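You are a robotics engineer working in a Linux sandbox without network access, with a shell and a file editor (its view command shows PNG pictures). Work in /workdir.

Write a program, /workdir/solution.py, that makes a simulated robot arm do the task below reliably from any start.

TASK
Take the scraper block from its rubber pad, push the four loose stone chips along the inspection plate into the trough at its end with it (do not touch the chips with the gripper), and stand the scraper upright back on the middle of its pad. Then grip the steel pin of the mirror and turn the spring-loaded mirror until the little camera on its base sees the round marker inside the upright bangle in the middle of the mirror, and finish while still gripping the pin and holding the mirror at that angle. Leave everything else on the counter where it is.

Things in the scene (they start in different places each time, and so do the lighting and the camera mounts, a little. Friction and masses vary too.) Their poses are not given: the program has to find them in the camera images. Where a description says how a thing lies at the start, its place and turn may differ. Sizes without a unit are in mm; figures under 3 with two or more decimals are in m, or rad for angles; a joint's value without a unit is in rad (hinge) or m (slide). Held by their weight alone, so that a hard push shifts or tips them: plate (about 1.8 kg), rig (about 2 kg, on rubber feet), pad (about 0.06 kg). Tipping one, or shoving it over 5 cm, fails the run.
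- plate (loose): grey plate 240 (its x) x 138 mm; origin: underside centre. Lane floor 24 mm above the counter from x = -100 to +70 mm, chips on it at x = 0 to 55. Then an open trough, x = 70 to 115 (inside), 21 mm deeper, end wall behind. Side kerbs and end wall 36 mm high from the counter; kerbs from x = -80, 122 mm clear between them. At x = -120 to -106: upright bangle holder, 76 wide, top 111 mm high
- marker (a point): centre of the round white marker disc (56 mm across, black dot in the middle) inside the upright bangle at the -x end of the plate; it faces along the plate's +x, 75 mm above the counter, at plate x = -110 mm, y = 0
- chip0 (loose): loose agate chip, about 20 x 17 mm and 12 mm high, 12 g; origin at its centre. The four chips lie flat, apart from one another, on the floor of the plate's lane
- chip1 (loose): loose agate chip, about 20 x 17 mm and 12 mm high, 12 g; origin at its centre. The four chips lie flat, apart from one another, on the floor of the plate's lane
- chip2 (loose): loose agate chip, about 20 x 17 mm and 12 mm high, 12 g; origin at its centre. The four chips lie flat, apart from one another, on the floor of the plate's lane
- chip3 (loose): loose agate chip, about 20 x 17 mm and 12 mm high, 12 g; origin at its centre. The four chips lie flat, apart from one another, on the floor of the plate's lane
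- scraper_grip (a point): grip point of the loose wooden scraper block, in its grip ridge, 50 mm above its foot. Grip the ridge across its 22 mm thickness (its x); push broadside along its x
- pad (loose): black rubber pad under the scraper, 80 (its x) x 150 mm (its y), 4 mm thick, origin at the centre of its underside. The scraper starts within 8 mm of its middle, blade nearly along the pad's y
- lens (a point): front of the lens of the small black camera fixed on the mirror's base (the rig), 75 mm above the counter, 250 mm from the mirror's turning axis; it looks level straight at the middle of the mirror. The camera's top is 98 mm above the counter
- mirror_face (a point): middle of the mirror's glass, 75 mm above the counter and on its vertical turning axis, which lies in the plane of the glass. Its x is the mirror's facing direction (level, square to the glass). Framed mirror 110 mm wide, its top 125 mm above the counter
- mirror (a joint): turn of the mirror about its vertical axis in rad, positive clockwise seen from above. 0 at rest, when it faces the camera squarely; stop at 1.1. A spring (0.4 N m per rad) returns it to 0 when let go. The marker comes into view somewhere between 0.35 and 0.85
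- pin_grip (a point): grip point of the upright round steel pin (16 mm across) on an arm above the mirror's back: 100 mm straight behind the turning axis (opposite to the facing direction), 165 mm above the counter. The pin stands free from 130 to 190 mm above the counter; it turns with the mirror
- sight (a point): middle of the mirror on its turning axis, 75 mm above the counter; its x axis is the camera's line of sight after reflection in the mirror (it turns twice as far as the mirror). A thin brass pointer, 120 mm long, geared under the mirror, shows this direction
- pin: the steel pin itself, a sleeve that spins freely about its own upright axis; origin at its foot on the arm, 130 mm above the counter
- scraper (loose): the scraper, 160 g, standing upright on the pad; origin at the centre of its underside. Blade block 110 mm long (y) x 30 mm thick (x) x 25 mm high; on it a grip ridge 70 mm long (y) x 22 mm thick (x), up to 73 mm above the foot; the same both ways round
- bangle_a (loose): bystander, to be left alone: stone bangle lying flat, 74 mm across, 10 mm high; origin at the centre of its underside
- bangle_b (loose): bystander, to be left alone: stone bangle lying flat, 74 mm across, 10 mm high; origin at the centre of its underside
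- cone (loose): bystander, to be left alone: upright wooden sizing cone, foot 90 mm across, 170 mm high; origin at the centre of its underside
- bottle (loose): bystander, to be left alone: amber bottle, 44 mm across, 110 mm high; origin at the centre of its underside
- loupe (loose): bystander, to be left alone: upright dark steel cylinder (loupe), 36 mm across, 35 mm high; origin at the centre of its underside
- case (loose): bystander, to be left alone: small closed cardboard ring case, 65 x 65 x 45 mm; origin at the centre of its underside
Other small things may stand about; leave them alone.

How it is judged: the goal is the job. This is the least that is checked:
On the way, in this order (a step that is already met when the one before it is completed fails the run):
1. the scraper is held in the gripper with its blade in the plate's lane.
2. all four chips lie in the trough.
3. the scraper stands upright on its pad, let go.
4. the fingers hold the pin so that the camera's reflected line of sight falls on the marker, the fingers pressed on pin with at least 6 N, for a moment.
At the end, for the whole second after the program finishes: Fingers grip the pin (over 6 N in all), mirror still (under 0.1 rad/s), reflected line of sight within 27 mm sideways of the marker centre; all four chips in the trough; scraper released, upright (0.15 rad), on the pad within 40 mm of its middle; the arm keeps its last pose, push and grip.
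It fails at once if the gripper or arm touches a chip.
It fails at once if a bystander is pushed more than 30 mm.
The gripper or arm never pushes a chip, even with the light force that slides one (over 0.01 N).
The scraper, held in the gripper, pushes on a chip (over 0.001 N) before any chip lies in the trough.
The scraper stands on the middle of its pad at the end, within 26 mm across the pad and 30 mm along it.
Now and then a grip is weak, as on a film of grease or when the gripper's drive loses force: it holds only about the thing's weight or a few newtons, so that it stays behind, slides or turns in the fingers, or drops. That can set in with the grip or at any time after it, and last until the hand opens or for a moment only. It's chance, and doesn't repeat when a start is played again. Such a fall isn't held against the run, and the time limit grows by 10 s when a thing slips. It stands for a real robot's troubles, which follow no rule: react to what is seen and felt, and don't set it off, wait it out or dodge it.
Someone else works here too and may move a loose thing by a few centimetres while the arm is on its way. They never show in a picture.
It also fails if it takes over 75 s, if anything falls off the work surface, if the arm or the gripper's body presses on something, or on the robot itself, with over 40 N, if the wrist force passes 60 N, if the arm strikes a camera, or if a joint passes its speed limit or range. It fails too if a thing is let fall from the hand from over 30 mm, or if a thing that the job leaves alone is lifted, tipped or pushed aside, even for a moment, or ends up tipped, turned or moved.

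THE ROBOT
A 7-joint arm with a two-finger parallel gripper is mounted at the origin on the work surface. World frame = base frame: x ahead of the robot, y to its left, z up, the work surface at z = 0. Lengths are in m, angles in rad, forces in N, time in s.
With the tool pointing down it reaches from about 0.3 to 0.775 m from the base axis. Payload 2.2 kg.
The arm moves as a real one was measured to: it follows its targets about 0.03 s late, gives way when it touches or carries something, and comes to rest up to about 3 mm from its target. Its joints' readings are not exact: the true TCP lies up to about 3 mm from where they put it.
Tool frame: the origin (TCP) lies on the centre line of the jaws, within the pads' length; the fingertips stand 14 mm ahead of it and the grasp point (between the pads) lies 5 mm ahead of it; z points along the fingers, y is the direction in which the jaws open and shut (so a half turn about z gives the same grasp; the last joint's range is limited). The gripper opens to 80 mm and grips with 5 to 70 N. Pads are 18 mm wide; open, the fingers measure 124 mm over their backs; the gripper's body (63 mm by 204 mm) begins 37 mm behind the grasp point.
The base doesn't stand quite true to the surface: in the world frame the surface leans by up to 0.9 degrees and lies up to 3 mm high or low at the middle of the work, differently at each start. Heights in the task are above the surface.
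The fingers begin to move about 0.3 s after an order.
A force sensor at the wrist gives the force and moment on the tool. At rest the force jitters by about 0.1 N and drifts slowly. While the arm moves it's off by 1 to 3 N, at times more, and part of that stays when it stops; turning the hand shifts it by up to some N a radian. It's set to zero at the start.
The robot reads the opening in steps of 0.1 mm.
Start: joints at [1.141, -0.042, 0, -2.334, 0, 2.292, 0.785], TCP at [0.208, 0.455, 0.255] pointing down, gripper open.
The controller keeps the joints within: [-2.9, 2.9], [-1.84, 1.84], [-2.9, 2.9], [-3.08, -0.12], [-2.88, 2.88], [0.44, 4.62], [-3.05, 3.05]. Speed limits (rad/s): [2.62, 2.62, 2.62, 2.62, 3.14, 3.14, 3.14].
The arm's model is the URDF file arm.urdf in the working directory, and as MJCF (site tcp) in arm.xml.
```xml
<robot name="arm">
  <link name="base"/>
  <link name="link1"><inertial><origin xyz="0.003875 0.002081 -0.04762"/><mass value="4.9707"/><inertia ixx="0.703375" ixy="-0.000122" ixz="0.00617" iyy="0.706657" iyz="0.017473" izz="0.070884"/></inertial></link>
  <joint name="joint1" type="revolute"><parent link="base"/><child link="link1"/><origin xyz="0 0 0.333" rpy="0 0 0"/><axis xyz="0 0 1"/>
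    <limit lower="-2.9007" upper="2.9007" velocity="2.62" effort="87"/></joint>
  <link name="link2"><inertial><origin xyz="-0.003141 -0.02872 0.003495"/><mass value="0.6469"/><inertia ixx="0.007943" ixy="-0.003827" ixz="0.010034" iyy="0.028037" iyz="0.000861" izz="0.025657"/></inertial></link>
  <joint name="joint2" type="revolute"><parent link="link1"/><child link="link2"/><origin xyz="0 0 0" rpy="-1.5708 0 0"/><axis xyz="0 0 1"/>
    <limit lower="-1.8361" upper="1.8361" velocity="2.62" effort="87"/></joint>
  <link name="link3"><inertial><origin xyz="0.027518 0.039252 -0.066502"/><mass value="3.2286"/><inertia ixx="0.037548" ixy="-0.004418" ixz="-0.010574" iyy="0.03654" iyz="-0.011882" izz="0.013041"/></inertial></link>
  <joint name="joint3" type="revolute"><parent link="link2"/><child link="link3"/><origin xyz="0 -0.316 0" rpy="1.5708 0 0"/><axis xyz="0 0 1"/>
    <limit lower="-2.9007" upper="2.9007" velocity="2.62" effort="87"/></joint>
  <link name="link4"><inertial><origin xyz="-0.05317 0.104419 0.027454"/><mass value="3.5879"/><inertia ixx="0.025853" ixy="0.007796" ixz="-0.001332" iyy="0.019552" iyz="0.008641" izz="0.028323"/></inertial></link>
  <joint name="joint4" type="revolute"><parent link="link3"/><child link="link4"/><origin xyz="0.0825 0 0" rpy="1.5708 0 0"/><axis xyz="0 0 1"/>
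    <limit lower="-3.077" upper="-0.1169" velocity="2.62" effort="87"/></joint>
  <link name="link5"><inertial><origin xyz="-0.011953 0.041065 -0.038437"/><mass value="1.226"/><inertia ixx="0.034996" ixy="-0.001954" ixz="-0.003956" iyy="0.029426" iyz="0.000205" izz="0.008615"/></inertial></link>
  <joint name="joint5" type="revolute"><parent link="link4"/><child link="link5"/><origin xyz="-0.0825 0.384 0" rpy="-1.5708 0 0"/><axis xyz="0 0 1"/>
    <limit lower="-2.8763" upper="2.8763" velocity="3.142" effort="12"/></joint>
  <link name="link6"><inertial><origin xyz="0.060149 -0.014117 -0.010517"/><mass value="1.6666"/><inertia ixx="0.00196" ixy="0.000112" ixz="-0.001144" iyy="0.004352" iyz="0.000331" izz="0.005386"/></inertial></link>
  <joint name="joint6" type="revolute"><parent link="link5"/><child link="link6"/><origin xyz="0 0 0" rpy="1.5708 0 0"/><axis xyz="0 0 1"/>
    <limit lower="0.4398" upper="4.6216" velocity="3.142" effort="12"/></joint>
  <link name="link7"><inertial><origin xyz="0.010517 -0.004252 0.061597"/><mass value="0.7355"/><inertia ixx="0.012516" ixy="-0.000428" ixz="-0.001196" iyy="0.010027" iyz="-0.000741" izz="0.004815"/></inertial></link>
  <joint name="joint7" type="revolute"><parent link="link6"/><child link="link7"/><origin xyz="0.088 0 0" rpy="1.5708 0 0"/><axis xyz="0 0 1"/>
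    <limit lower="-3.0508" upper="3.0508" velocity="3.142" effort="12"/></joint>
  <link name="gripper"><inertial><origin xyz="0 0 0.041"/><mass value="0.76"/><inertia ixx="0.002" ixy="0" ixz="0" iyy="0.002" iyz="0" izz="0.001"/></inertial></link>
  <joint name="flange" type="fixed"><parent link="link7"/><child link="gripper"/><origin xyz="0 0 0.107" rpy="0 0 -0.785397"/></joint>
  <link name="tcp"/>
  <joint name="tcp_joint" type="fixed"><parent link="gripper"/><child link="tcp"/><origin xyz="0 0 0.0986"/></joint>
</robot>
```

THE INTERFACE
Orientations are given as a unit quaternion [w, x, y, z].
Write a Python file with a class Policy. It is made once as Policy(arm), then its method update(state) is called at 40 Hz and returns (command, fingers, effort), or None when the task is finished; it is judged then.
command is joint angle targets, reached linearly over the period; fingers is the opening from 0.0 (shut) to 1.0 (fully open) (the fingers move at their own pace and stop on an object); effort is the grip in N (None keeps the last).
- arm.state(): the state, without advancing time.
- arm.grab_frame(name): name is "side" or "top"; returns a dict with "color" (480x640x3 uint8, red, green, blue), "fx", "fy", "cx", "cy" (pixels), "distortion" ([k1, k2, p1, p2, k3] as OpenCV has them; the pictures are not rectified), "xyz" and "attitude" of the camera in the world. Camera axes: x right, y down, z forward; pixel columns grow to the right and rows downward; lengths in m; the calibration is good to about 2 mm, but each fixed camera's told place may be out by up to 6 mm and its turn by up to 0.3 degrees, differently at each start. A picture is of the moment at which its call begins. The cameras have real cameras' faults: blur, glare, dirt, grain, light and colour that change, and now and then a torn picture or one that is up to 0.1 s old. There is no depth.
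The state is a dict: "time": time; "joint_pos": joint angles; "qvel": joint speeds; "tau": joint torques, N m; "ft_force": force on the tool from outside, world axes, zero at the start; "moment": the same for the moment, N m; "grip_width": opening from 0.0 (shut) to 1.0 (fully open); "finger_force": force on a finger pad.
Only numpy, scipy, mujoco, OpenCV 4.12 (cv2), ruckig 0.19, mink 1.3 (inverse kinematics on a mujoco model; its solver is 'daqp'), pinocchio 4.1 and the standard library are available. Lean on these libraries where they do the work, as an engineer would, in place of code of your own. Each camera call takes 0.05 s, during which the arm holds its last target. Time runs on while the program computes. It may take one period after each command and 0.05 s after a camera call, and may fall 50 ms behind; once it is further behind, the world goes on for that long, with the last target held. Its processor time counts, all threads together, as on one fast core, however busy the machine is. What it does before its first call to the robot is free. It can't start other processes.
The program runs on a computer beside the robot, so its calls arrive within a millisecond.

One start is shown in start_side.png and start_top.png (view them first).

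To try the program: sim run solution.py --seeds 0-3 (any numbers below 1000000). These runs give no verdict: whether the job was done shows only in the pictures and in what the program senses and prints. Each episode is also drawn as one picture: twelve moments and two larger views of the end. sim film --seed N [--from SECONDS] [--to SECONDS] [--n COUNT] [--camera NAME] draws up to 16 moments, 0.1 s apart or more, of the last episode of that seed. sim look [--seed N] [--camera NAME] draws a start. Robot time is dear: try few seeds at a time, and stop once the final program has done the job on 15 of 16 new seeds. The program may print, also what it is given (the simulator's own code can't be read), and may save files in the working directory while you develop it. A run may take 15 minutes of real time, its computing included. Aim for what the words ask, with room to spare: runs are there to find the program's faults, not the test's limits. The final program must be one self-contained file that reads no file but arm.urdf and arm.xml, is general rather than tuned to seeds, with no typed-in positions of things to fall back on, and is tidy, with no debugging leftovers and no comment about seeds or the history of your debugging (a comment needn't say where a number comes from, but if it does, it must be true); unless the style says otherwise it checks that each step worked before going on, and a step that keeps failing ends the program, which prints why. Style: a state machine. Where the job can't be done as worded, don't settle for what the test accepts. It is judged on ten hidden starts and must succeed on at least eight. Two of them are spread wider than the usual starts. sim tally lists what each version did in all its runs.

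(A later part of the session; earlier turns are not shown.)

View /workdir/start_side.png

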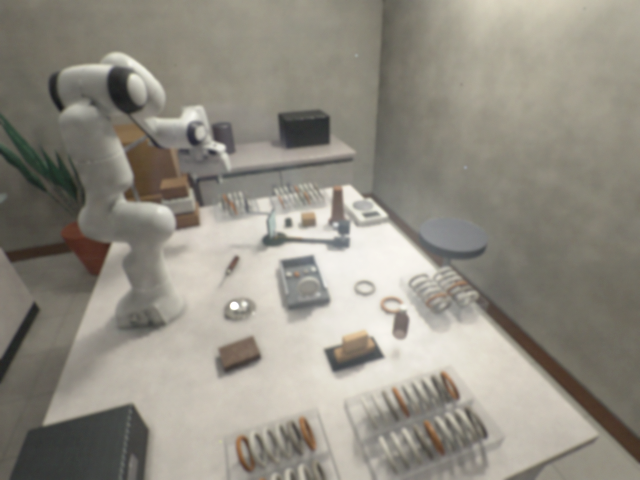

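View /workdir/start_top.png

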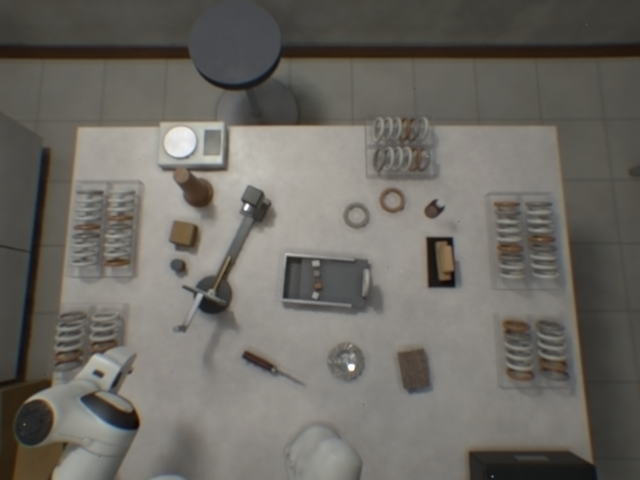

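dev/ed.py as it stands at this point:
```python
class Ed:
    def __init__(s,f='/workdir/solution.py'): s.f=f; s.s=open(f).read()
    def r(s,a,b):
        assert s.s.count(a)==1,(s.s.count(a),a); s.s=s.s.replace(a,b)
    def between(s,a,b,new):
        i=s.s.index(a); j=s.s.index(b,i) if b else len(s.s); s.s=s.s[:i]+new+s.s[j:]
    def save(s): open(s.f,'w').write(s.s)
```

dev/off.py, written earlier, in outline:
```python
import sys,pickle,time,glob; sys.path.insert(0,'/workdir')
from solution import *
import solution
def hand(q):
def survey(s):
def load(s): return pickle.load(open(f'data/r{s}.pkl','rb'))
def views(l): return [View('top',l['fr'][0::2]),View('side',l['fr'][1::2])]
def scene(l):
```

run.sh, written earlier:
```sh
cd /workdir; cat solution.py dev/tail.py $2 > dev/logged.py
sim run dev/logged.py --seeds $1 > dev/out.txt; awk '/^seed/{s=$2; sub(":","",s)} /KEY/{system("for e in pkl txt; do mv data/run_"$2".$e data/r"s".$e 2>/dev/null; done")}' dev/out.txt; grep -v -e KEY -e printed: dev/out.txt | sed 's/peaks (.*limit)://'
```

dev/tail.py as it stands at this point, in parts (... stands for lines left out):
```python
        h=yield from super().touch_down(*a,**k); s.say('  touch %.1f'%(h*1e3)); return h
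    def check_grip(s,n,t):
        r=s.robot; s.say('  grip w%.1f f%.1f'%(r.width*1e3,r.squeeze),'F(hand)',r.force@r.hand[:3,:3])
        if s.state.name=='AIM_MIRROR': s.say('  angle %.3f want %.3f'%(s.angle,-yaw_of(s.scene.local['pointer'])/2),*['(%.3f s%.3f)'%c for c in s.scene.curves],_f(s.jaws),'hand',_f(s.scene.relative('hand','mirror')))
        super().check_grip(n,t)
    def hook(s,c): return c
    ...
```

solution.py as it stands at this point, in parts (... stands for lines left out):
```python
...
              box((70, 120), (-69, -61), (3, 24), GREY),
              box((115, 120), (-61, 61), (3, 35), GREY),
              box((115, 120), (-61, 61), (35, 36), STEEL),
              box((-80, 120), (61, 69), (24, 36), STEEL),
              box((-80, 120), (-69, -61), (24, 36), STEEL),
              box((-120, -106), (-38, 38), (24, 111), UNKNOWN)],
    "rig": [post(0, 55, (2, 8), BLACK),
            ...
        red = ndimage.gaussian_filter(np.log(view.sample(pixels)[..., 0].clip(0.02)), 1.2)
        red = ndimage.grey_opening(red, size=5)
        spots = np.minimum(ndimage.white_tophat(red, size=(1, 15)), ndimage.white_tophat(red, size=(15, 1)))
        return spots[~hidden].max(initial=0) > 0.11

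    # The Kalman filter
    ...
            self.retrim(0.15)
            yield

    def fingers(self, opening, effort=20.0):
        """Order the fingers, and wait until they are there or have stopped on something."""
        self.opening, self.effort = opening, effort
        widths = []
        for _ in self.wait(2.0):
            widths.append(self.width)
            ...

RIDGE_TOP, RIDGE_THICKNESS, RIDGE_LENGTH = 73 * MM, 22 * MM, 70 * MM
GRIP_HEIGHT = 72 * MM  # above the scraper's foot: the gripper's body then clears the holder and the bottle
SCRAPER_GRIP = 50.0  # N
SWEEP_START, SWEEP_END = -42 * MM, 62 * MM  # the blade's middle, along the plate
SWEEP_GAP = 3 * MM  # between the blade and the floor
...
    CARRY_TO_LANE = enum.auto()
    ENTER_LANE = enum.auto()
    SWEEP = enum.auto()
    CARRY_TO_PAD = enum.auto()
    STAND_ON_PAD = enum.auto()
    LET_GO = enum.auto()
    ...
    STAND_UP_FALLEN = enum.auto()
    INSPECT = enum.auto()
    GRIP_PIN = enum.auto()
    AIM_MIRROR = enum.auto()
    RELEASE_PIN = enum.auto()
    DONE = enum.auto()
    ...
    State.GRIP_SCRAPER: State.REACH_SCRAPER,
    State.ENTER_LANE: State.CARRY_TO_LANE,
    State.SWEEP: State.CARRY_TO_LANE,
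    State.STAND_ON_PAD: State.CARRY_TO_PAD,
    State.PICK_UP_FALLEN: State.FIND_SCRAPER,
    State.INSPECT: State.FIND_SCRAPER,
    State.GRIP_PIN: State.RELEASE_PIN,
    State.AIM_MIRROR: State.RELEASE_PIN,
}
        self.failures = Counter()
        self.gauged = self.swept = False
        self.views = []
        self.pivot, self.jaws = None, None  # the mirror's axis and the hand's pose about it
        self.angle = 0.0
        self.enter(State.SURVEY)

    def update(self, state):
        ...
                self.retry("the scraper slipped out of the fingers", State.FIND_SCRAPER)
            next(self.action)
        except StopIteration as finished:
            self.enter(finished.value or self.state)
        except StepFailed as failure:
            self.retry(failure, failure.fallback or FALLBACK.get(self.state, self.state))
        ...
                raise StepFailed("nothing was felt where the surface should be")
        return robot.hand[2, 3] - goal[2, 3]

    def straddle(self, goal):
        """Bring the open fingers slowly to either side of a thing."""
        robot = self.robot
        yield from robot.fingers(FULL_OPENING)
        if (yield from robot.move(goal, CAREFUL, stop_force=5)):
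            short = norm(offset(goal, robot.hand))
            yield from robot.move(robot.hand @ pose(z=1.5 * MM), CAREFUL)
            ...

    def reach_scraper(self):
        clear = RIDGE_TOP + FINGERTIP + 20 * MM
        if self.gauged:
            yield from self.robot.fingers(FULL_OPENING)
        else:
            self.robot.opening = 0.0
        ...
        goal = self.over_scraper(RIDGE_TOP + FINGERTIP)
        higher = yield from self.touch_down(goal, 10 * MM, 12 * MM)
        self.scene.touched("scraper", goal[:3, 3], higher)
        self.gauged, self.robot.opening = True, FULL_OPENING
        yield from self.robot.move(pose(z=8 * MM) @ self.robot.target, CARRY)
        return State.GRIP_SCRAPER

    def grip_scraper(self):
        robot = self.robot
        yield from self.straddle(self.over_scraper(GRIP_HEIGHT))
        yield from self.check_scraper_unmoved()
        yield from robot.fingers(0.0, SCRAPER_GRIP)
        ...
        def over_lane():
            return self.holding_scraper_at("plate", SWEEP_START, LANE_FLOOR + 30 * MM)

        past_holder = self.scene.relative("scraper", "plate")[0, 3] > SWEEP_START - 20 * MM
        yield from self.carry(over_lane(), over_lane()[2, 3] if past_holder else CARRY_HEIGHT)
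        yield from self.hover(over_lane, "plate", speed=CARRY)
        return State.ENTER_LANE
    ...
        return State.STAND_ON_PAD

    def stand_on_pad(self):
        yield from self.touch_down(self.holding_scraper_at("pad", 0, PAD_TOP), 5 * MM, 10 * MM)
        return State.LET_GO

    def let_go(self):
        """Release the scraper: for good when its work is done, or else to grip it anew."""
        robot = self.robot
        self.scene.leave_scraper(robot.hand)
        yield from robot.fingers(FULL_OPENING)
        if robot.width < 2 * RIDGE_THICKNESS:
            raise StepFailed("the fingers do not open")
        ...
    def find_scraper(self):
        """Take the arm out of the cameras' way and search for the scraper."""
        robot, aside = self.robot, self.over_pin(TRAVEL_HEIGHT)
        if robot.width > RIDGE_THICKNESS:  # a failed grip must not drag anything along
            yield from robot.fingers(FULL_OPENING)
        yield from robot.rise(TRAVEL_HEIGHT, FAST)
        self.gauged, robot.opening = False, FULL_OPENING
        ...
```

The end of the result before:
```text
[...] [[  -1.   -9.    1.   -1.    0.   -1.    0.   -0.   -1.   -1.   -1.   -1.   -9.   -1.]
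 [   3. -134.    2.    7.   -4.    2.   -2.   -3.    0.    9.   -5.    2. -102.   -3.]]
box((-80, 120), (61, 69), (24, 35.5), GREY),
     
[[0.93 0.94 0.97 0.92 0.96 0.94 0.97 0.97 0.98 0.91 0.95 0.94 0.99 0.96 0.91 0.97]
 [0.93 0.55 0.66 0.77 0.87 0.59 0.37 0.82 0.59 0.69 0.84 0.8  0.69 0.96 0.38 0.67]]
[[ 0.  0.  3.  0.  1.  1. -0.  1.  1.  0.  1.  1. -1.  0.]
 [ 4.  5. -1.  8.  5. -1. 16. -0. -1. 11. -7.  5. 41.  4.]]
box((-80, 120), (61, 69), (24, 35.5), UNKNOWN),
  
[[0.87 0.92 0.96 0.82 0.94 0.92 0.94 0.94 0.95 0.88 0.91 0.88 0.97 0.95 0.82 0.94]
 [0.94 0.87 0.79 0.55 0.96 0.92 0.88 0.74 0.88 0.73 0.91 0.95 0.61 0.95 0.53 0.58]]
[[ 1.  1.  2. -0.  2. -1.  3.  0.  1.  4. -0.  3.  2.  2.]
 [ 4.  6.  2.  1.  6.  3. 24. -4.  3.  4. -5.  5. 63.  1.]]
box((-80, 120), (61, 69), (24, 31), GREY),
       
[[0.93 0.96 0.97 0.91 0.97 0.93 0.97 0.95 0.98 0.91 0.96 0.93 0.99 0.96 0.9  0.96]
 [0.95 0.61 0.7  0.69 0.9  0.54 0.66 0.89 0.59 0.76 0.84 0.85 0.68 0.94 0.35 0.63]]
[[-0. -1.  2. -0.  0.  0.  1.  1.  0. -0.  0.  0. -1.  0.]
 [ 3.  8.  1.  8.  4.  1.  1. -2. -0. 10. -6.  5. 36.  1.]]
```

```bash
cd /workdir; export OPENBLAS_NUM_THREADS=1; python3 - <<'E'
import sys; sys.path.insert(0,'dev')
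from ed import Ed
e=Ed()
e.r('''box((-80, 120), (61, 69), (24, 36), STEEL),
              box((-80, 120), (-69, -61), (24, 36), STEEL),''','''box((-80, 120), (61, 69), (24, 31), GREY),
              box((-80, 120), (-69, -61), (24, 31), GREY),
              box((-80, 120), (61, 69), (31, 36), STEEL),
              box((-80, 120), (-69, -61), (31, 36), STEEL),''')
e.s=''.join(l for l in e.s.splitlines(True) if '#DEV' not in l)
e.r("SCRAPER_GRIP = 50.0","RIDGE_OPENING = 44 * MM  # no wider, so that the fingers' backs stay about within the pad\nSCRAPER_GRIP = 50.0")
e.r("    def fingers(self, opening, effort=20.0):","    def fingers(self, opening, effort=None):"); e.r("self.opening, self.effort = opening, effort\n","self.opening, self.effort = opening, effort or self.effort\n")
e.r('''    def straddle(self, goal):''','''    def straddle(self, goal, opening=FULL_OPENING):''')
e.r('''        yield from robot.fingers(FULL_OPENING)
        if (yield from robot.move(goal, CAREFUL''','''        yield from robot.fingers(opening)
        if (yield from robot.move(goal, CAREFUL''')
e.r("self.straddle(self.over_scraper(GRIP_HEIGHT))","self.straddle(self.over_scraper(GRIP_HEIGHT), RIDGE_OPENING)")
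e.r("        if self.gauged:\n            yield from self.robot.fingers(FULL_OPENING)","        if self.gauged:\n            yield from self.robot.fingers(RIDGE_OPENING)")
e.r("self.robot.opening = True, FULL_OPENING","self.robot.opening = True, RIDGE_OPENING")
e.r('''        yield from robot.fingers(FULL_OPENING)
        if robot.width < 2 * RIDGE_THICKNESS:''','''        yield from robot.fingers(RIDGE_OPENING)
        if robot.width < RIDGE_THICKNESS + 10 * MM:''')
e.r('''        if robot.width > RIDGE_THICKNESS:  # a failed grip must not drag anything along
            yield from robot.fingers(FULL_OPENING)''','''        if not robot.grip_is_weak():  # a wrong grip must not drag anything along
            yield from robot.fingers(min(robot.width + 20 * MM, FULL_OPENING))''')
e.r('''        past_holder = self.scene.relative("scraper", "plate")[0, 3] > SWEEP_START - 20 * MM
''','''        x, y = self.scene.relative("scraper", "plate")[:2, 3]
        in_lane = x > SWEEP_START - 20 * MM and abs(y) < 30 * MM
'''); e.r("if past_holder else","if in_lane else")
e.r('''        yield from self.touch_down(self.holding_scraper_at("pad", 0, PAD_TOP), 5 * MM, 10 * MM)
''','''        higher = yield from self.touch_down(self.holding_scraper_at("pad", 0, PAD_TOP), 5 * MM, 10 * MM)
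        if higher > 12 * MM:
            raise StepFailed("the scraper came down on something else than its pad")
''')
e.r('''        self.pivot, self.jaws = None, None  # the mirror's axis and the hand's pose about it
        self.angle = 0.0
''','''        # While the pin is held: the mirror's axis, the angle by which the hand has gone round it,
        # the hand's pose on the turning mirror, and the wrist force from before the grip.
        self.pivot, self.angle, self.jaws, self.unloaded = None, 0.0, None, None
''')
e.r("self.enter(finished.value or self.state)","self.enter(finished.value or self.state)")
e.save()
e=Ed('dev/tail.py'); e.r(",*['(%.3f s%.3f)'%c for c in s.scene.curves]",",'sight',s.scene.read_pointer(s.views[0])"); e.save()
E
cat > dev/c9.py <<'E'
from off import *
import types
m=types.ModuleType('m');exec(open('solution.py').read().replace("max(initial=0) > 0.11","max(initial=0)"),m.__dict__)
for s in sys.argv[1:]:
    log,L=load(s);o=[]
    for l in L:
        if l['state'] in('CARRY_TO_PAD','INSPECT','GRIP_PIN','AIM_MIRROR'): o.append(m.Scene.chips_on_lane(scene(l),views(l)[0]))
    l=L[-1];sc=scene(l);v=views(l)
    if l['state']!='AIM_MIRROR': continue
    # independent check from the side camera alone: rig, plate and pointer
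    sc.cov[:]=0
    for n in('rig','plate'): sc.loosen(n,[.003,.003,0,0,0,0])
    sc.fit(['rig','plate'],v[1:])
    xs,ys=np.arange(30,115,1.5)*MM,np.arange(-30,30.1,.25)*MM
    r=-ndimage.gaussian_filter1d(v[1].sample(sc.plan_pixels(v[1],'pointer',xs,ys,18*MM))@[.5,.5,-1],20,order=2,mode='nearest')
    A=np.arange(-.2,.2,.002);j=np.rint((np.outer(A,xs)-ys[0])/.25/MM).astype(int);a=A[r[np.arange(len(xs)),j].mean(1).argmax()]
    print(s,'lane spots',np.array(o),'side-camera miss %.0f mm'%(1e3*(pose(yaw=-a)@sc.relative('plate','pointer')@MARKER)[1,3]))
E
python3 dev/off.py | cut -c1-90; bash dev/run.sh 20-25; python3 dev/c9.py 3 4 5 6 7 8 10 11 12 14 20 21 22 23 24 25; grep -hE "touch|angle" data/r2[0-5].txt
```

```bash
cd /workdir; sed -n '/^# Moving/,$p' solution.py; awk 'length>110{print FILENAME": "FNR": "length}' solution.py; wc -l solution.py
```

```text
0 [] [ 0.79  0.92  0.93  0.95  0.97  0.92  0.95  0.79 -0.07  0.  ] True []
1 [] [0.95 0.91 0.96 0.61 0.98 0.93 0.94 0.85 0.17 0.  ] True []
2 [] [0.97 0.87 0.97 0.7  0.97 0.89 0.95 0.73 0.04 0.  ] True []
3 [] [0.95 0.86 0.91 0.69 0.97 0.92 0.97 0.84 0.1  0.  ] True []
4 [] [0.93 0.93 0.97 0.9  0.99 0.8  0.9  0.73 0.1  0.  ] True []
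5 [] [0.95 0.82 0.93 0.54 0.97 0.87 0.96 0.67 0.09 0.  ] True []
6 [] [0.94 0.93 0.97 0.66 0.99 0.96 0.94 0.84 0.31 0.  ] True []
7 [] [0.93 0.9  0.95 0.89 0.98 0.92 0.94 0.71 0.28 0.  ] True []
8 [] [0.95 0.92 0.98 0.59 0.99 0.96 0.76 0.9  0.15 0.  ] True []
9 [] [ 0.95  0.88  0.91  0.76  0.98  0.89  0.92  0.7  -0.09  0.  ] True []
10 [] [0.95 0.95 0.96 0.84 0.99 0.96 0.96 0.91 0.32 0.  ] True []
11 [] [0.93 0.92 0.93 0.85 0.96 0.94 0.82 0.78 0.19 0.  ] True []
12 [] [0.95 0.94 0.99 0.68 0.98 0.96 0.82 0.93 0.62 0.  ] True []
13 [] [ 0.93  0.93  0.96  0.94  0.98  0.95  0.93  0.79 -0.02  0.  ] True []
14 [] [0.94 0.92 0.9  0.35 0.98 0.96 0.79 0.83 0.62 0.  ] True []
15 [] [0.95 0.95 0.96 0.63 0.99 0.96 0.78 0.85 0.55 0.  ] True []
seed 20: ran (39.36 s, 3.16 s of it while the program computed)
   {'wrist_N': 7.25, 'joint_speed': 0.56}; upsets: ['rig was moved 26 mm at 2.1 s']
    Done: the pointer aims 2 mm from the marker's centre.
seed 21: ran (36.62 s, 2.32 s of it while the program computed)
   {'wrist_N': 7.5, 'joint_speed': 0.52}
    Done: the pointer aims 3 mm from the marker's centre.
seed 22: ran (38.15 s, 3.08 s of it while the program computed)
   {'wrist_N': 10.2, 'joint_speed': 0.64}
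    1.2 SURVEY: cannot find the scraper; trying again
    Done: the pointer aims 2 mm from the marker's centre.
seed 23: ran (49.75 s, 3.48 s of it while the program computed)
   {'wrist_N': 7.81, 'joint_speed': 0.52}; upsets: ['rig was moved 27 mm at 2.1 s']
    9.2 CARRY_TO_LANE: the scraper slipped out of the fingers; trying again
    Done: the pointer aims 2 mm from the marker's centre.
seed 24: ran (38.38 s, 3.03 s of it while the program computed)
   {'wrist_N': 7.33, 'joint_speed': 0.5}; upsets: ['rig was moved 35 mm at 16.5 s']
    Done: the pointer aims 1 mm from the marker's centre.
seed 25: ran (37.93 s, 2.67 s of it while the program computed)
   {'wrist_N': 7.98, 'joint_speed': 0.65}
    Done: the pointer aims 3 mm from the marker's centre.
seed 20 drawn, picture: /workdir/pics/film_49_20.png
seed 21 drawn, picture: /workdir/pics/film_49_21.png
seed 22 drawn, picture: /workdir/pics/film_49_22.png
seed 23 drawn, picture: /workdir/pics/film_49_23.png
seed 24 drawn, picture: /workdir/pics/film_49_24.png
seed 25 drawn, picture: /workdir/pics/film_49_25.png
6 run
3 lane spots [0.01 0.01 0.01 0.01 0.01 0.   0.01 0.01] side-camera miss 14 mm
4 lane spots [0.02 0.01 0.01 0.02 0.01] side-camera miss -2 mm
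5 lane spots [0.01 0.03 0.03 0.03 0.03] side-camera miss 13 mm
6 lane spots [0.02 0.01 0.03 0.03 0.02] side-camera miss -2 mm
7 lane spots [0.03 0.02 0.02 0.03 0.03 0.03] side-camera miss 9 mm
8 lane spots [0.02 0.02 0.   0.01 0.01 0.01 0.01] side-camera miss 12 mm
10 lane spots [0.01 0.02 0.02 0.02 0.01 0.02 0.02 0.02] side-camera miss -2 mm
11 lane spots [0.02 0.03 0.02 0.02 0.03] side-camera miss -13 mm
12 lane spots [0.03 0.01 0.01 0.01 0.01] side-camera miss 10 mm
14 lane spots [0.01 0.01 0.01 0.01 0.  ] side-camera miss 0 mm
20 lane spots [0.01 0.01 0.01 0.01 0.01 0.01 0.01] side-camera miss -8 mm
21 lane spots [0.01 0.01 0.01 0.01 0.01] side-camera miss 10 mm
22 lane spots [0.05 0.01 0.05 0.02 0.04] side-camera miss 9 mm
23 lane spots [0.01 0.01 0.01 0.01 0.01 0.01 0.01] side-camera miss 8 mm
24 lane spots [0.02 0.01 0.01 0.01 0.01 0.01 0.01] side-camera miss -3 mm
25 lane spots [0.01 0.01 0.01 0.02 0.03 0.02] side-camera miss 7 mm
6.1   touch 2.1
13.9   touch -1.0
23.0   touch 0.1
36.7   angle 0.653 want 0.653 sight -1.274836032281623 [-102.5 0.3 164.9 y1.571 l0.000] hand [-102.6 -0.0 165.0 y1.573 l0.001]
38.0   angle 0.670 want 0.653 sight -1.3037872348712631 [-103.0 0.3 164.9 y1.571 l0.000] hand [-102.8 2.4 165.0 y1.554 l0.001]
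6.0   touch 1.8
13.9   touch -2.1
23.0   touch 0.4
34.0   angle 0.546 want 0.546 sight -1.042891798863987 [-100.8 0.2 164.4 y1.570 l0.001] hand [-100.5 0.4 163.7 y1.569 l0.002]
35.3   angle 0.573 want 0.547 sight -1.095043766964052 [-101.2 0.2 164.4 y1.570 l0.001] hand [-100.3 3.6 163.0 y1.542 l0.004]
7.2   touch -1.1
14.8   touch -1.6
23.8   touch 0.6
35.5   angle 0.643 want 0.643 sight -1.2150270686039542 [-100.9 -0.1 164.5 y1.570 l0.001] hand [-100.5 -0.3 163.6 y1.569 l0.002]
36.9   angle 0.675 want 0.643 sight -1.2856826213642603 [-101.6 -0.1 164.5 y1.570 l0.001] hand [-100.2 3.6 162.8 y1.536 l0.004]
6.0   touch 1.8
17.2   touch 0.1
24.8   touch -1.1
33.9   touch 0.3
47.1   angle 0.593 want 0.593 sight -1.1736084720185886 [-100.6 0.1 164.8 y1.571 l0.000] hand [-100.7 -0.0 164.5 y1.570 l0.002]
48.4   angle 0.600 want 0.593 sight -1.1946463237802851 [-100.9 0.1 164.8 y1.571 l0.000] hand [-100.9 0.9 164.1 y1.563 l0.002]
6.0   touch 1.1
13.6   touch -0.4
22.7   touch -0.0
35.8   angle 0.526 want 0.526 sight -1.0321950705235339 [-100.5 -0.1 164.7 y1.571 l0.001] hand [-100.3 -0.4 164.4 y1.571 l0.001]
37.1   angle 0.534 want 0.526 sight -1.0433927993380296 [-101.0 -0.1 164.7 y1.571 l0.001] hand [-100.1 0.7 164.0 y1.563 l0.002]
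6.0   touch 1.7
13.6   touch -0.9
22.7   touch 0.2
34.0   angle 0.630 want 0.630 sight -1.1998759825027958 [-101.6 0.5 164.8 y1.570 l0.000] hand [-101.4 0.4 164.7 y1.569 l0.001]
35.4   angle 0.663 want 0.630 sight -1.2820709196801428 [-102.0 0.5 164.8 y1.570 l0.000] hand [-101.6 4.5 164.4 y1.535 l0.002]
36.6   angle 0.663 want 0.630 sight -1.2626373432286522 [-102.0 0.5 164.8 y1.570 l0.000] hand [-101.6 3.9 164.2 y1.536 l0.002]
```

```text
# Moving

FULL_OPENING = 80 * MM
FINGERTIP = 9 * MM  # ahead of the grasp point
WRIST_SENSOR = 104 * MM  # behind the grasp point
FAST, CARRY, CAREFUL, TOUCH = 0.5, 0.25, 0.05, 0.02  # m/s

# The hand frame: origin at the grasp point, x along the jaws' travel, z towards the wrist.
TCP_TO_HAND = np.array([[0, 1, 0, 0], [1, 0, 0, 0], [0, 0, -1, 5 * MM], [0, 0, 0, 1]])


class StepFailed(Exception):
    """A step did not have its effect: why, and where to go on if not at the usual fallback."""

    def __init__(self, reason, fallback=None):
        super().__init__(reason)
        self.fallback = fallback


def easy_yaw(T):
    """The yaw of a hand at T for which the last joint is in the middle of its range."""
    return bearing_of(T) - np.pi / 4


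def wrist_turn(T):
    """About how far the last joint is from the middle of its range for a hand at T."""
    return abs(wrap(yaw_of(T) - easy_yaw(T)))


def easy_way_round(T):
    """T, or T turned half round, whichever is easier on the last joint."""
    return min((T, T @ pose(yaw=np.pi)), key=wrist_turn)


class Robot:
    """The arm and the gripper. Its motions are generators that yield once per control period."""

    JOINT_SPEED = 2.0
    BUMP = 14.0  # N

    def __init__(self):
        model = mujoco.MjModel.from_xml_path("arm.xml")
        self.planned, self.measured = mink.Configuration(model), mink.Configuration(model)
        self.reach = mink.FrameTask("tcp", "site", position_cost=1.0, orientation_cost=0.5)
        self.elbow_up = mink.PostureTask(model, cost=[0, 0, 0.01, 0, 0, 0, 0])
        self.elbow_up.set_target(np.zeros(7))
        self.limits = [mink.ConfigurationLimit(model, min_distance_from_limits=0.06)]
        self.opening, self.effort = FULL_OPENING, 20.0
        self.trim = np.zeros(7)
        self.target = None

    @staticmethod
    def hand_of(configuration):
        return configuration.get_transform_frame_to_world("tcp", "site").as_matrix() @ TCP_TO_HAND

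    def sense(self, state):
        self.measured.update(np.asarray(state["joint_pos"]))
        self.hand = self.hand_of(self.measured)
        self.force, self.moment = np.array(state["ft_force"]), np.array(state["moment"])
        self.width = state["grip_width"] * FULL_OPENING
        self.squeeze = state["finger_force"]
        if self.target is None:
            self.planned.update(self.measured.q)
            self.target = self.hand

    def grip_is_weak(self):
        return self.squeeze < 0.5 * self.effort

    def command(self):
        return self.planned.q + self.trim, self.opening / FULL_OPENING, self.effort

    def aim(self, target):
        self.target, before = target, self.planned.q
        self.reach.set_target(mink.SE3.from_matrix(target @ inv(TCP_TO_HAND)))
        for _ in range(2):
            speed = mink.solve_ik(self.planned, [self.reach, self.elbow_up], PERIOD, "daqp", 1e-6,
                                  limits=self.limits)
            self.planned.integrate_inplace(speed, PERIOD)
        change = self.planned.q - before
        self.planned.update(before + change / max(1, np.abs(change).max() / (self.JOINT_SPEED * PERIOD)))

    def retrim(self, gain):
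        """Integral action against the joints' friction and sag."""
        self.trim = np.clip(self.trim + gain * (self.planned.q - self.measured.q), -0.015, 0.015)

    def move(self, goal, speed=FAST, stop_force=None):
        """Move in a straight line. Returns True if the wrist force changed by `stop_force` first."""
        start = coordinates(self.target)
        step = coordinates(goal) - start
        # Turn the way round that keeps the last joint away from its stops.
        easy_start, easy_goal = easy_yaw(self.target), easy_yaw(goal)
        step[3] = wrap(step[3])
        if abs(step[3]) > 0.3:
            step[3] = easy_goal + wrap(yaw_of(goal) - easy_goal) - easy_start - wrap(start[3] - easy_start)
        length = max(norm(step[:3]), 0.3 * norm(step[3:]), 1e-6)
        order, path = ruckig.InputParameter(1), ruckig.Trajectory(1)
        order.current_position, order.target_position = [0.0], [length]
        order.max_velocity = [speed]
        order.max_acceleration, order.max_jerk = [min(1.2, 5 * speed)], [8.0]
        ruckig.Ruckig(1).calculate(order, path)
        unloaded = self.force
        for time in np.arange(PERIOD, path.duration + PERIOD, PERIOD):
            if speed <= CAREFUL:
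                self.retrim(0.05)
            self.aim(pose(*start + step * path.at_time(time)[0][0] / length))
            yield
            against = (unloaded - self.force) @ step[:3] / max(norm(step[:3]), 1e-6)
            if stop_force and against > stop_force:
                return True
            if norm(self.force) > max(self.BUMP, norm(unloaded) + 5):
                self.aim(self.hand)
                raise StepFailed("the hand bumped into something")
        for _ in self.wait(1.5):  # the joints may have been held back by their speed limit
            if np.abs(self.hand_of(self.planned) - goal).max() < 0.005:
                return False
            self.aim(goal)
            yield
        self.target = self.hand_of(self.planned)
        raise StepFailed("the arm cannot reach there")

    def rise(self, height, speed=CARRY):
        if self.target[2, 3] < height:
            yield from self.move(at_height(self.target, height), speed)

    def wait(self, seconds):
        for _ in range(round(seconds / PERIOD)):
            yield

    def settle(self):
        yield from self.wait(0.15)
        for _ in self.wait(0.2):
            self.retrim(0.15)
            yield

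    def fingers(self, opening, effort=None):
        """Order the fingers, and wait until they are there or have stopped on something."""
        self.opening, self.effort = opening, effort or self.effort
        widths = []
        for _ in self.wait(2.0):
            widths.append(self.width)
            stopped = len(widths) > 20 and np.ptp(widths[-5:]) < 0.4 * MM
            if stopped or abs(self.width - opening) < 1.5 * MM:
                return
            yield


# ---------------------------------------------------------------------------------------------
# The job

RIDGE_TOP, RIDGE_THICKNESS, RIDGE_LENGTH = 73 * MM, 22 * MM, 70 * MM
GRIP_HEIGHT = 72 * MM  # above the scraper's foot: the gripper's body then clears the holder and the bottle
RIDGE_OPENING = 44 * MM  # no wider, so that the fingers' backs stay about within the pad
SCRAPER_GRIP = 50.0  # N
SWEEP_START, SWEEP_END = -42 * MM, 62 * MM  # the blade's middle, along the plate
SWEEP_GAP = 3 * MM  # between the blade and the floor
MARKER = pose(x=-110 * MM, z=75 * MM)
PIN_ARM, PIN_HEIGHT, PIN_TOP, PIN_THICKNESS = 100 * MM, 165 * MM, 190 * MM, 16 * MM
PIN_GRIP = 25.0  # N
PIN_LEAD = 0.08  # the pin is gripped this many rad off its stop, so that the jaws never press on that
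CARRY_HEIGHT = 0.2  # of the hand, with the blade over the bangle holder
TRAVEL_HEIGHT = 0.24  # of the hand, with the fingers over the pin
NEARBY = 45 * MM  # the hand goes this far without rising first
ATTEMPTS = 4


class State(enum.Enum):
    SURVEY = enum.auto()
    REACH_SCRAPER = enum.auto()
    GAUGE_HEIGHT = enum.auto()
    GRIP_SCRAPER = enum.auto()
    CARRY_TO_LANE = enum.auto()
    ENTER_LANE = enum.auto()
    SWEEP = enum.auto()
    CARRY_TO_PAD = enum.auto()
    STAND_ON_PAD = enum.auto()
    LET_GO = enum.auto()
    FIND_SCRAPER = enum.auto()
    PICK_UP_FALLEN = enum.auto()
    STAND_UP_FALLEN = enum.auto()
    INSPECT = enum.auto()
    GRIP_PIN = enum.auto()
    AIM_MIRROR = enum.auto()
    RELEASE_PIN = enum.auto()
    DONE = enum.auto()
    FAILED = enum.auto()


# Where to go on when a state fails; the others are simply tried again.
FALLBACK = {
    State.GAUGE_HEIGHT: State.FIND_SCRAPER,
    State.GRIP_SCRAPER: State.REACH_SCRAPER,
    State.ENTER_LANE: State.CARRY_TO_LANE,
    State.SWEEP: State.CARRY_TO_LANE,
    State.STAND_ON_PAD: State.CARRY_TO_PAD,
    State.PICK_UP_FALLEN: State.FIND_SCRAPER,
    State.INSPECT: State.FIND_SCRAPER,
    State.GRIP_PIN: State.RELEASE_PIN,
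    State.AIM_MIRROR: State.RELEASE_PIN,
}


class Policy:
    def __init__(self, arm):
        self.arm, self.robot, self.scene = arm, Robot(), Scene()
        self.failures = Counter()
        self.gauged = self.swept = False
        self.views = []
        # While the pin is held: the mirror's axis, the angle by which the hand has gone round it,
        # the hand's pose on the turning mirror, and the wrist force from before the grip.
        self.pivot, self.angle, self.jaws, self.unloaded = None, 0.0, None, None
        self.enter(State.SURVEY)

    def update(self, state):
        self.robot.sense(state)
        try:
            if self.scene.parent["scraper"] == "hand" and self.robot.width < 0.7 * RIDGE_THICKNESS:
                self.scene.leave_scraper(self.robot.hand)
                self.retry("the scraper slipped out of the fingers", State.FIND_SCRAPER)
            next(self.action)
        except StopIteration as finished:
            self.enter(finished.value or self.state)
        except StepFailed as failure:
            self.retry(failure, failure.fallback or FALLBACK.get(self.state, self.state))
        return None if self.state in (State.DONE, State.FAILED) else self.robot.command()

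    def enter(self, state):
        self.state = state
        final = state in (State.DONE, State.FAILED)
        self.action = iter(()) if final else getattr(self, state.name.lower())()

    def retry(self, reason, fallback):
        self.failures[self.state] += 1
        given_up = self.failures[self.state] >= ATTEMPTS
        print(f"{self.state.name}: {reason}; {'giving up' if given_up else 'trying again'}")
        self.enter(State.FAILED if given_up else fallback)

    # Shared steps

    def photograph(self):
        cameras = ("top", "side")
        frames = [[self.arm.grab_frame(name) for name in cameras] for _ in range(3)]
        self.views = [View(name, own) for name, own in zip(cameras, zip(*frames))]
        self.scene.set_arm(self.robot.measured.q, self.robot.hand)

    def look(self, *names, settle=True):
        """Update the named things from new pictures, once they are still; True if one had moved."""
        if settle:
            yield from self.robot.settle()
        for count in range(3):
            self.photograph()
            moved = self.scene.track(names, self.views)
            yield
            if not moved:
                break
        return count > 0

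    def hover(self, where, *names, speed=FAST):
        """Go to the pose that `where` gives, and follow the named things if they have moved."""
        for _ in range(ATTEMPTS):
            yield from self.robot.move(where(), speed)
            yield from self.look(*names)
            if norm(offset(where(), self.robot.target)) < 10 * MM:
                yield from self.robot.move(where(), CARRY)
                return
        raise StepFailed(f"the {' or '.join(names)} keeps moving")

    def cross(self, goal, height, speed):
        """Unless the hand is about there already, rise to the height and travel to over the goal."""
        if norm(offset(goal, self.robot.target)[:2]) < NEARBY:
            yield from self.robot.rise(goal[2, 3], speed)
        else:
            yield from self.robot.rise(height, speed)
            yield from self.robot.move(at_height(goal, height), speed)

    def carry(self, goal, height):
        """Take the scraper to over the goal, unless the grip weakens on the lift: then put it back."""
        robot, start = self.robot, self.robot.target
        if norm(offset(goal, start)[:2]) >= NEARBY and start[2, 3] < height - 10 * MM:
            yield from robot.rise(height)
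            if robot.grip_is_weak():
                yield from robot.move(pose(z=12 * MM) @ start, CARRY / 2)
                yield from self.touch_down(start, 8 * MM, 40 * MM)
                raise StepFailed("the grip on the scraper is weak", State.LET_GO)
        yield from self.cross(goal, height, CARRY)

    def touch_down(self, goal, above, below):
        """Lower the hand until it presses on something; returns how far above the goal that was."""
        robot = self.robot
        if not (yield from robot.move(pose(z=above) @ goal, CAREFUL, stop_force=4)):
            if not (yield from robot.move(pose(z=-below) @ goal, TOUCH, stop_force=4)):
                raise StepFailed("nothing was felt where the surface should be")
        return robot.hand[2, 3] - goal[2, 3]

    def straddle(self, goal, opening=FULL_OPENING):
        """Bring the open fingers slowly to either side of a thing."""
        robot = self.robot
        yield from robot.fingers(opening)
        if (yield from robot.move(goal, CAREFUL, stop_force=5)):
            short = norm(offset(goal, robot.hand))
            yield from robot.move(robot.hand @ pose(z=1.5 * MM), CAREFUL)
            if short > 3 * MM:
                raise StepFailed("the gripper landed on something")

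    def check_grip(self, name, thickness):
        if abs(self.robot.width - thickness) > 3 * MM:
            raise StepFailed(f"the fingers are {self.robot.width / MM:.0f} mm apart, not on the {name}")
        if self.robot.grip_is_weak():
            raise StepFailed(f"the grip on the {name} is weak")

    def check_scraper_unmoved(self):
        """Under the arm only the side camera sees it: well enough to notice a move, not to grip by."""
        if (yield from self.look("pad", "scraper")):
            raise StepFailed("the scraper has been moved", State.FIND_SCRAPER)

    def over_scraper(self, height):
        return easy_way_round(self.scene.world("scraper") @ pose(z=height))

    def holding_scraper_at(self, name, x, z):
        """The hand pose that holds the scraper upright, with its foot at this point of a thing."""
        in_hand = self.scene.local["scraper"]
        if in_hand[0, 0] < 0:
            in_hand = in_hand @ pose(yaw=np.pi)
        return easy_way_round(self.scene.world(name) @ pose(x=x, z=z)) @ inv(in_hand)

    def over_pin(self, height):
        """The hand pose with the jaws' travel along the pin's path, so that the spring pushes on a pad."""
        pin = pose(yaw=-PIN_LEAD) @ pose(x=-PIN_ARM, z=height, yaw=np.pi / 2)
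        return easy_way_round(self.scene.world("rig") @ pin)

    def turn_mirror(self, angle):
        """Lead the pin along its circle and come to rest, giving way to force along the mirror's arm."""
        robot, start = self.robot, self.angle
        shares = (1 - np.cos(np.linspace(0, np.pi, 8 + round(abs(angle - start) / 0.45 / PERIOD)))) / 2
        for share in np.r_[shares, np.ones(20)]:
            self.angle = start + (angle - start) * share
            mirror = self.pivot @ pose(yaw=-self.angle)
            pull = (robot.force - self.unloaded) @ mirror[:3, 0]
            self.jaws = pose(x=0.05 * MM * np.clip(pull - np.clip(pull, -1, 1), -4, 4)) @ self.jaws
            if share == 1:
                robot.retrim(0.12)
            robot.aim(mirror @ self.jaws)
            yield
            if angle > start and norm(robot.force - self.unloaded) > robot.BUMP:
                raise StepFailed("the mirror does not turn freely")

    # The states

    def survey(self):
        self.scene = Scene()
        self.photograph()
        missing = self.scene.survey(self.views)
        yield
        if missing:
            raise StepFailed(f"cannot find the {', '.join(missing)}")
        return State.REACH_SCRAPER

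    def reach_scraper(self):
        clear = RIDGE_TOP + FINGERTIP + 20 * MM
        if self.gauged:
            yield from self.robot.fingers(RIDGE_OPENING)
        else:
            self.robot.opening = 0.0
        yield from self.cross(self.over_scraper(clear), TRAVEL_HEIGHT, FAST)
        yield from self.robot.move(self.over_scraper(clear))
        yield from self.check_scraper_unmoved()
        return State.GRIP_SCRAPER if self.gauged else State.GAUGE_HEIGHT

    def gauge_height(self):
        """The cameras tell heights poorly, so feel for the top of the ridge with shut fingers."""
        goal = self.over_scraper(RIDGE_TOP + FINGERTIP)
        higher = yield from self.touch_down(goal, 10 * MM, 12 * MM)
        self.scene.touched("scraper", goal[:3, 3], higher)
        self.gauged, self.robot.opening = True, RIDGE_OPENING
        yield from self.robot.move(pose(z=8 * MM) @ self.robot.target, CARRY)
        return State.GRIP_SCRAPER

    def grip_scraper(self):
        robot = self.robot
        yield from self.straddle(self.over_scraper(GRIP_HEIGHT), RIDGE_OPENING)
        yield from self.check_scraper_unmoved()
        yield from robot.fingers(0.0, SCRAPER_GRIP)
        self.check_grip("scraper", RIDGE_THICKNESS)
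        self.scene.take_scraper(robot.hand)
        return State.CARRY_TO_PAD if self.swept else State.CARRY_TO_LANE

    def carry_to_lane(self):
        def over_lane():
            return self.holding_scraper_at("plate", SWEEP_START, LANE_FLOOR + 30 * MM)

        x, y = self.scene.relative("scraper", "plate")[:2, 3]
        in_lane = x > SWEEP_START - 20 * MM and abs(y) < 30 * MM
        yield from self.carry(over_lane(), over_lane()[2, 3] if in_lane else CARRY_HEIGHT)
        yield from self.hover(over_lane, "plate", speed=CARRY)
        return State.ENTER_LANE

    def enter_lane(self):
        """Feel for the floor. Touching early means a slid grip, or, earlier still, a kerb."""
        robot, scene = self.robot, self.scene
        goal = self.holding_scraper_at("plate", SWEEP_START, LANE_FLOOR)
        force, moment = robot.force, robot.moment
        higher = yield from self.touch_down(goal, 6 * MM, 10 * MM)
        if higher > 9 * MM:
            to_foot = (0, 0, -WRIST_SENSOR - GRIP_HEIGHT)
            tipping = robot.moment - moment - np.cross(to_foot, robot.force - force)
            side = np.sign(tipping @ scene.world("plate")[:3, 0])
            scene.put("scraper", pose(*side * 5 * MM * scene.world("plate")[:3, 1]) @ scene.world("scraper"))
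            raise StepFailed("the blade came down on a kerb")
        if higher > 4.5 * MM or robot.grip_is_weak():
            raise StepFailed("the scraper is slipping in the fingers", State.LET_GO)
        scene.touched("plate", goal[:3, 3], higher)
        yield from robot.move(pose(z=higher + SWEEP_GAP) @ goal, CAREFUL)
        if (yield from self.look("plate")):
            raise StepFailed("the plate has been moved")
        return State.SWEEP

    def sweep(self):
        """Push to the trough, then back away from it, so that a slip cannot drop the scraper in."""
        robot, along = self.robot, self.scene.world("plate")[:3, 0]
        end = pose(*along * (SWEEP_END - SWEEP_START)) @ robot.target
        if (yield from robot.move(end, CAREFUL, stop_force=6)):
            yield from robot.move(pose(*along * -6 * MM) @ robot.target, CAREFUL)
            raise StepFailed("the blade caught on something")
        yield from robot.move(pose(*along * -70 * MM) @ end, CARRY / 2)
        self.swept = True
        if robot.grip_is_weak():
            yield from robot.move(pose(z=-2 * SWEEP_GAP) @ robot.target, TOUCH, stop_force=3)
            raise StepFailed("the grip on the scraper is weak", State.LET_GO)
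        return State.CARRY_TO_PAD

    def carry_to_pad(self):
        def over_pad():
            return self.holding_scraper_at("pad", 0, PAD_TOP + 20 * MM)

        yield from self.carry(over_pad(), CARRY_HEIGHT)
        yield from self.hover(over_pad, "plate", "pad", speed=CARRY)
        if self.scene.chips_on_lane(self.views[0]):
            self.swept = False
            raise StepFailed("a chip is left on the lane", State.CARRY_TO_LANE)
        return State.STAND_ON_PAD

    def stand_on_pad(self):
        higher = yield from self.touch_down(self.holding_scraper_at("pad", 0, PAD_TOP), 5 * MM, 10 * MM)
        if higher > 12 * MM:
            raise StepFailed("the scraper came down on something else than its pad")
        return State.LET_GO

    def let_go(self):
        """Release the scraper: for good when its work is done, or else to grip it anew."""
        robot = self.robot
        self.scene.leave_scraper(robot.hand)
        yield from robot.fingers(RIDGE_OPENING)
        if robot.width < RIDGE_THICKNESS + 10 * MM:
            raise StepFailed("the fingers do not open")
        on_pad = norm(self.scene.relative("scraper", "pad")[:2, 3]) < 40 * MM
        return State.INSPECT if on_pad and self.swept else State.REACH_SCRAPER

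    def find_scraper(self):
        """Take the arm out of the cameras' way and search for the scraper."""
        robot, aside = self.robot, self.over_pin(TRAVEL_HEIGHT)
        if not robot.grip_is_weak():  # a wrong grip must not drag anything along
            yield from robot.fingers(min(robot.width + 20 * MM, FULL_OPENING))
        yield from robot.rise(TRAVEL_HEIGHT, FAST)
        self.gauged, robot.opening = False, FULL_OPENING
        yield from robot.move(pose(*aside[:3, 3], yaw=easy_yaw(aside)))
        yield from self.look("plate", "pad")
        if not self.scene.find_fallen_scraper(self.views):
            raise StepFailed("cannot find the scraper")
        across, along, up = self.scene.world("scraper")[2, :3]  # how far each of its axes points up
        if abs(along) > 0.65 or up < -0.6:
            raise StepFailed("the scraper lies on its end or its head, where it cannot be stood up")
        return State.PICK_UP_FALLEN if abs(across) > 0.4 else State.REACH_SCRAPER

    def pick_up_fallen(self):
        """Grip a scraper that lies on its side by the ends of its ridge, leaning the hand its way."""
        robot, scene = self.robot, self.scene
        lying = scene.world("scraper")
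        if lying[2, 0] < 0:
            lying = lying @ pose(yaw=np.pi)
        scene.put("scraper", lying)
        pitch = np.arctan2(lying[2, 0], lying[2, 2])
        leans = (0.7, 0.5, 0.3, 0.1)[self.failures[self.state]:]  # more upright after each failure
        grips = [pose(x=5 * MM, z=52 * MM, pitch=pitch - lean) @ pose(yaw=np.pi / 2)
                 for lean in np.minimum(leans, pitch / 2) if pitch - lean < 1.6]
        grip = next((grip for grip in grips if scene.clearance(lying @ grip) > 3 * MM), None)
        if grip is None:
            raise StepFailed("there is no room for the gripper where the scraper lies")
        grip = min((grip, grip @ pose(yaw=np.pi)),
                   key=lambda grip: max(wrist_turn(lying @ grip), wrist_turn(scene.world("plate") @ grip)))
        before = lying @ grip @ pose(z=25 * MM)
        yield from self.cross(before, TRAVEL_HEIGHT, FAST)
        yield from robot.move(at_height(before, 0.12), CARRY)
        yield from self.straddle(before)  # slowly: the things that stand about here are not known
        yield from robot.settle()
        yield from self.straddle(lying @ grip)
        yield from robot.fingers(0.0, SCRAPER_GRIP)
        self.check_grip("scraper", RIDGE_LENGTH)
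        scene.take_scraper(robot.hand)
        yield from robot.move(pose(z=15 * MM) @ before, CARRY / 2)
        return State.STAND_UP_FALLEN

    def stand_up_fallen(self):
        """Stand it at the start of the lane, where the hand has room to lean towards the trough."""
        robot, scene = self.robot, self.scene
        standing = scene.world("plate") @ pose(x=SWEEP_START, z=LANE_FLOOR)
        # A little short of upright spares the wrist; the scraper rocks onto its foot by itself.
        goal = standing @ pose(z=2 * MM, pitch=-0.12) @ inv(scene.local["scraper"])
        yield from self.cross(pose(z=25 * MM) @ goal, TRAVEL_HEIGHT, CARRY)
        yield from robot.move(pose(z=25 * MM) @ goal, CARRY)
        yield from robot.settle()
        yield from self.touch_down(goal, 6 * MM, 12 * MM)
        scene.leave_scraper(robot.hand)
        scene.put("scraper", standing)
        yield from robot.fingers(FULL_OPENING)
        yield from robot.move(pose(z=30 * MM) @ robot.target @ pose(z=30 * MM), CARRY)
        return State.FIND_SCRAPER

    def inspect(self):
        """From over the pin both cameras see everything: check the work done so far."""
        scene = self.scene
        yield from self.robot.rise(TRAVEL_HEIGHT, FAST)
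        yield from self.hover(lambda: self.over_pin(PIN_TOP + 30 * MM), "rig", "plate", "pad", "scraper")
        if scene.chips_on_lane(self.views[0]):
            self.swept = False
            raise StepFailed("a chip is left on the lane")
        on_pad = scene.relative("scraper", "pad")
        if scene.match("scraper", self.views)[0] < scene.SEEN or lean_of(on_pad) > 0.1:
            raise StepFailed("the scraper does not stand where it was put")
        if norm(on_pad[:2, 3]) > 15 * MM:
            raise StepFailed("the scraper is off the middle of its pad")
        return State.GRIP_PIN

    def grip_pin(self):
        robot = self.robot
        yield from self.straddle(self.over_pin(PIN_HEIGHT))
        if (yield from self.look("rig")):
            raise StepFailed("the mirror has been moved")
        self.unloaded = robot.force
        yield from robot.fingers(0.0, PIN_GRIP)
        self.check_grip("pin", PIN_THICKNESS)
        self.pivot, self.angle = self.scene.world("rig"), PIN_LEAD
        self.jaws = inv(self.pivot @ pose(yaw=-PIN_LEAD)) @ robot.target
        return State.AIM_MIRROR

    def aim_mirror(self):
        """Turn by half the marker's bearing, then correct by what the brass pointer shows."""
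        scene, lag, lags = self.scene, 0.0, []  # how far the line of sight lags behind the hand
        marker = scene.relative("plate", "rig") @ MARKER
        for tolerance in np.array([3, 5, 6, 8, 10]) * MM:
            yield from self.turn_mirror(np.clip((lag - bearing_of(marker)) / 2, PIN_LEAD, 1.05))
            scene.set_mirror(-bearing_of(marker) / 2)
            yield from self.look("rig", "plate", settle=False)
            sight, marker = scene.read_pointer(self.views[0]), scene.relative("plate", "rig") @ MARKER
            self.check_grip("pin", PIN_THICKNESS)
            if sight is None:
                raise StepFailed("the pointer has not followed the hand")
            led_to = 2 * wrap(bearing_of(inv(self.pivot) @ self.robot.hand) - np.pi)
            lags.append(sight - led_to)
            lag = np.mean(lags[-3:])
            miss, miss_now = (abs((pose(yaw=-yaw) @ marker)[1, 3]) for yaw in (led_to + lag, sight))
            if miss < tolerance and miss_now < tolerance + 4 * MM:
                print(f"Done: the pointer aims {miss / MM:.0f} mm from the marker's centre.")
                return State.DONE
        raise StepFailed("the line of sight does not settle on the marker")

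    def release_pin(self):
        """Let the spring down gently, open, and line up over the pin again."""
        if self.angle > PIN_LEAD and self.robot.width > PIN_THICKNESS / 2:
            yield from self.turn_mirror(PIN_LEAD)
        self.angle = 0.0
        self.scene.set_mirror(0.0)
        yield from self.robot.fingers(FULL_OPENING)
        yield from self.robot.rise(self.over_pin(PIN_TOP + 22 * MM)[2, 3])
        yield from self.hover(lambda: self.over_pin(PIN_TOP + 22 * MM), "rig")
        return State.GRIP_PIN
solution.py: 530: 111
solution.py: 571: 112
1240 solution.py
```

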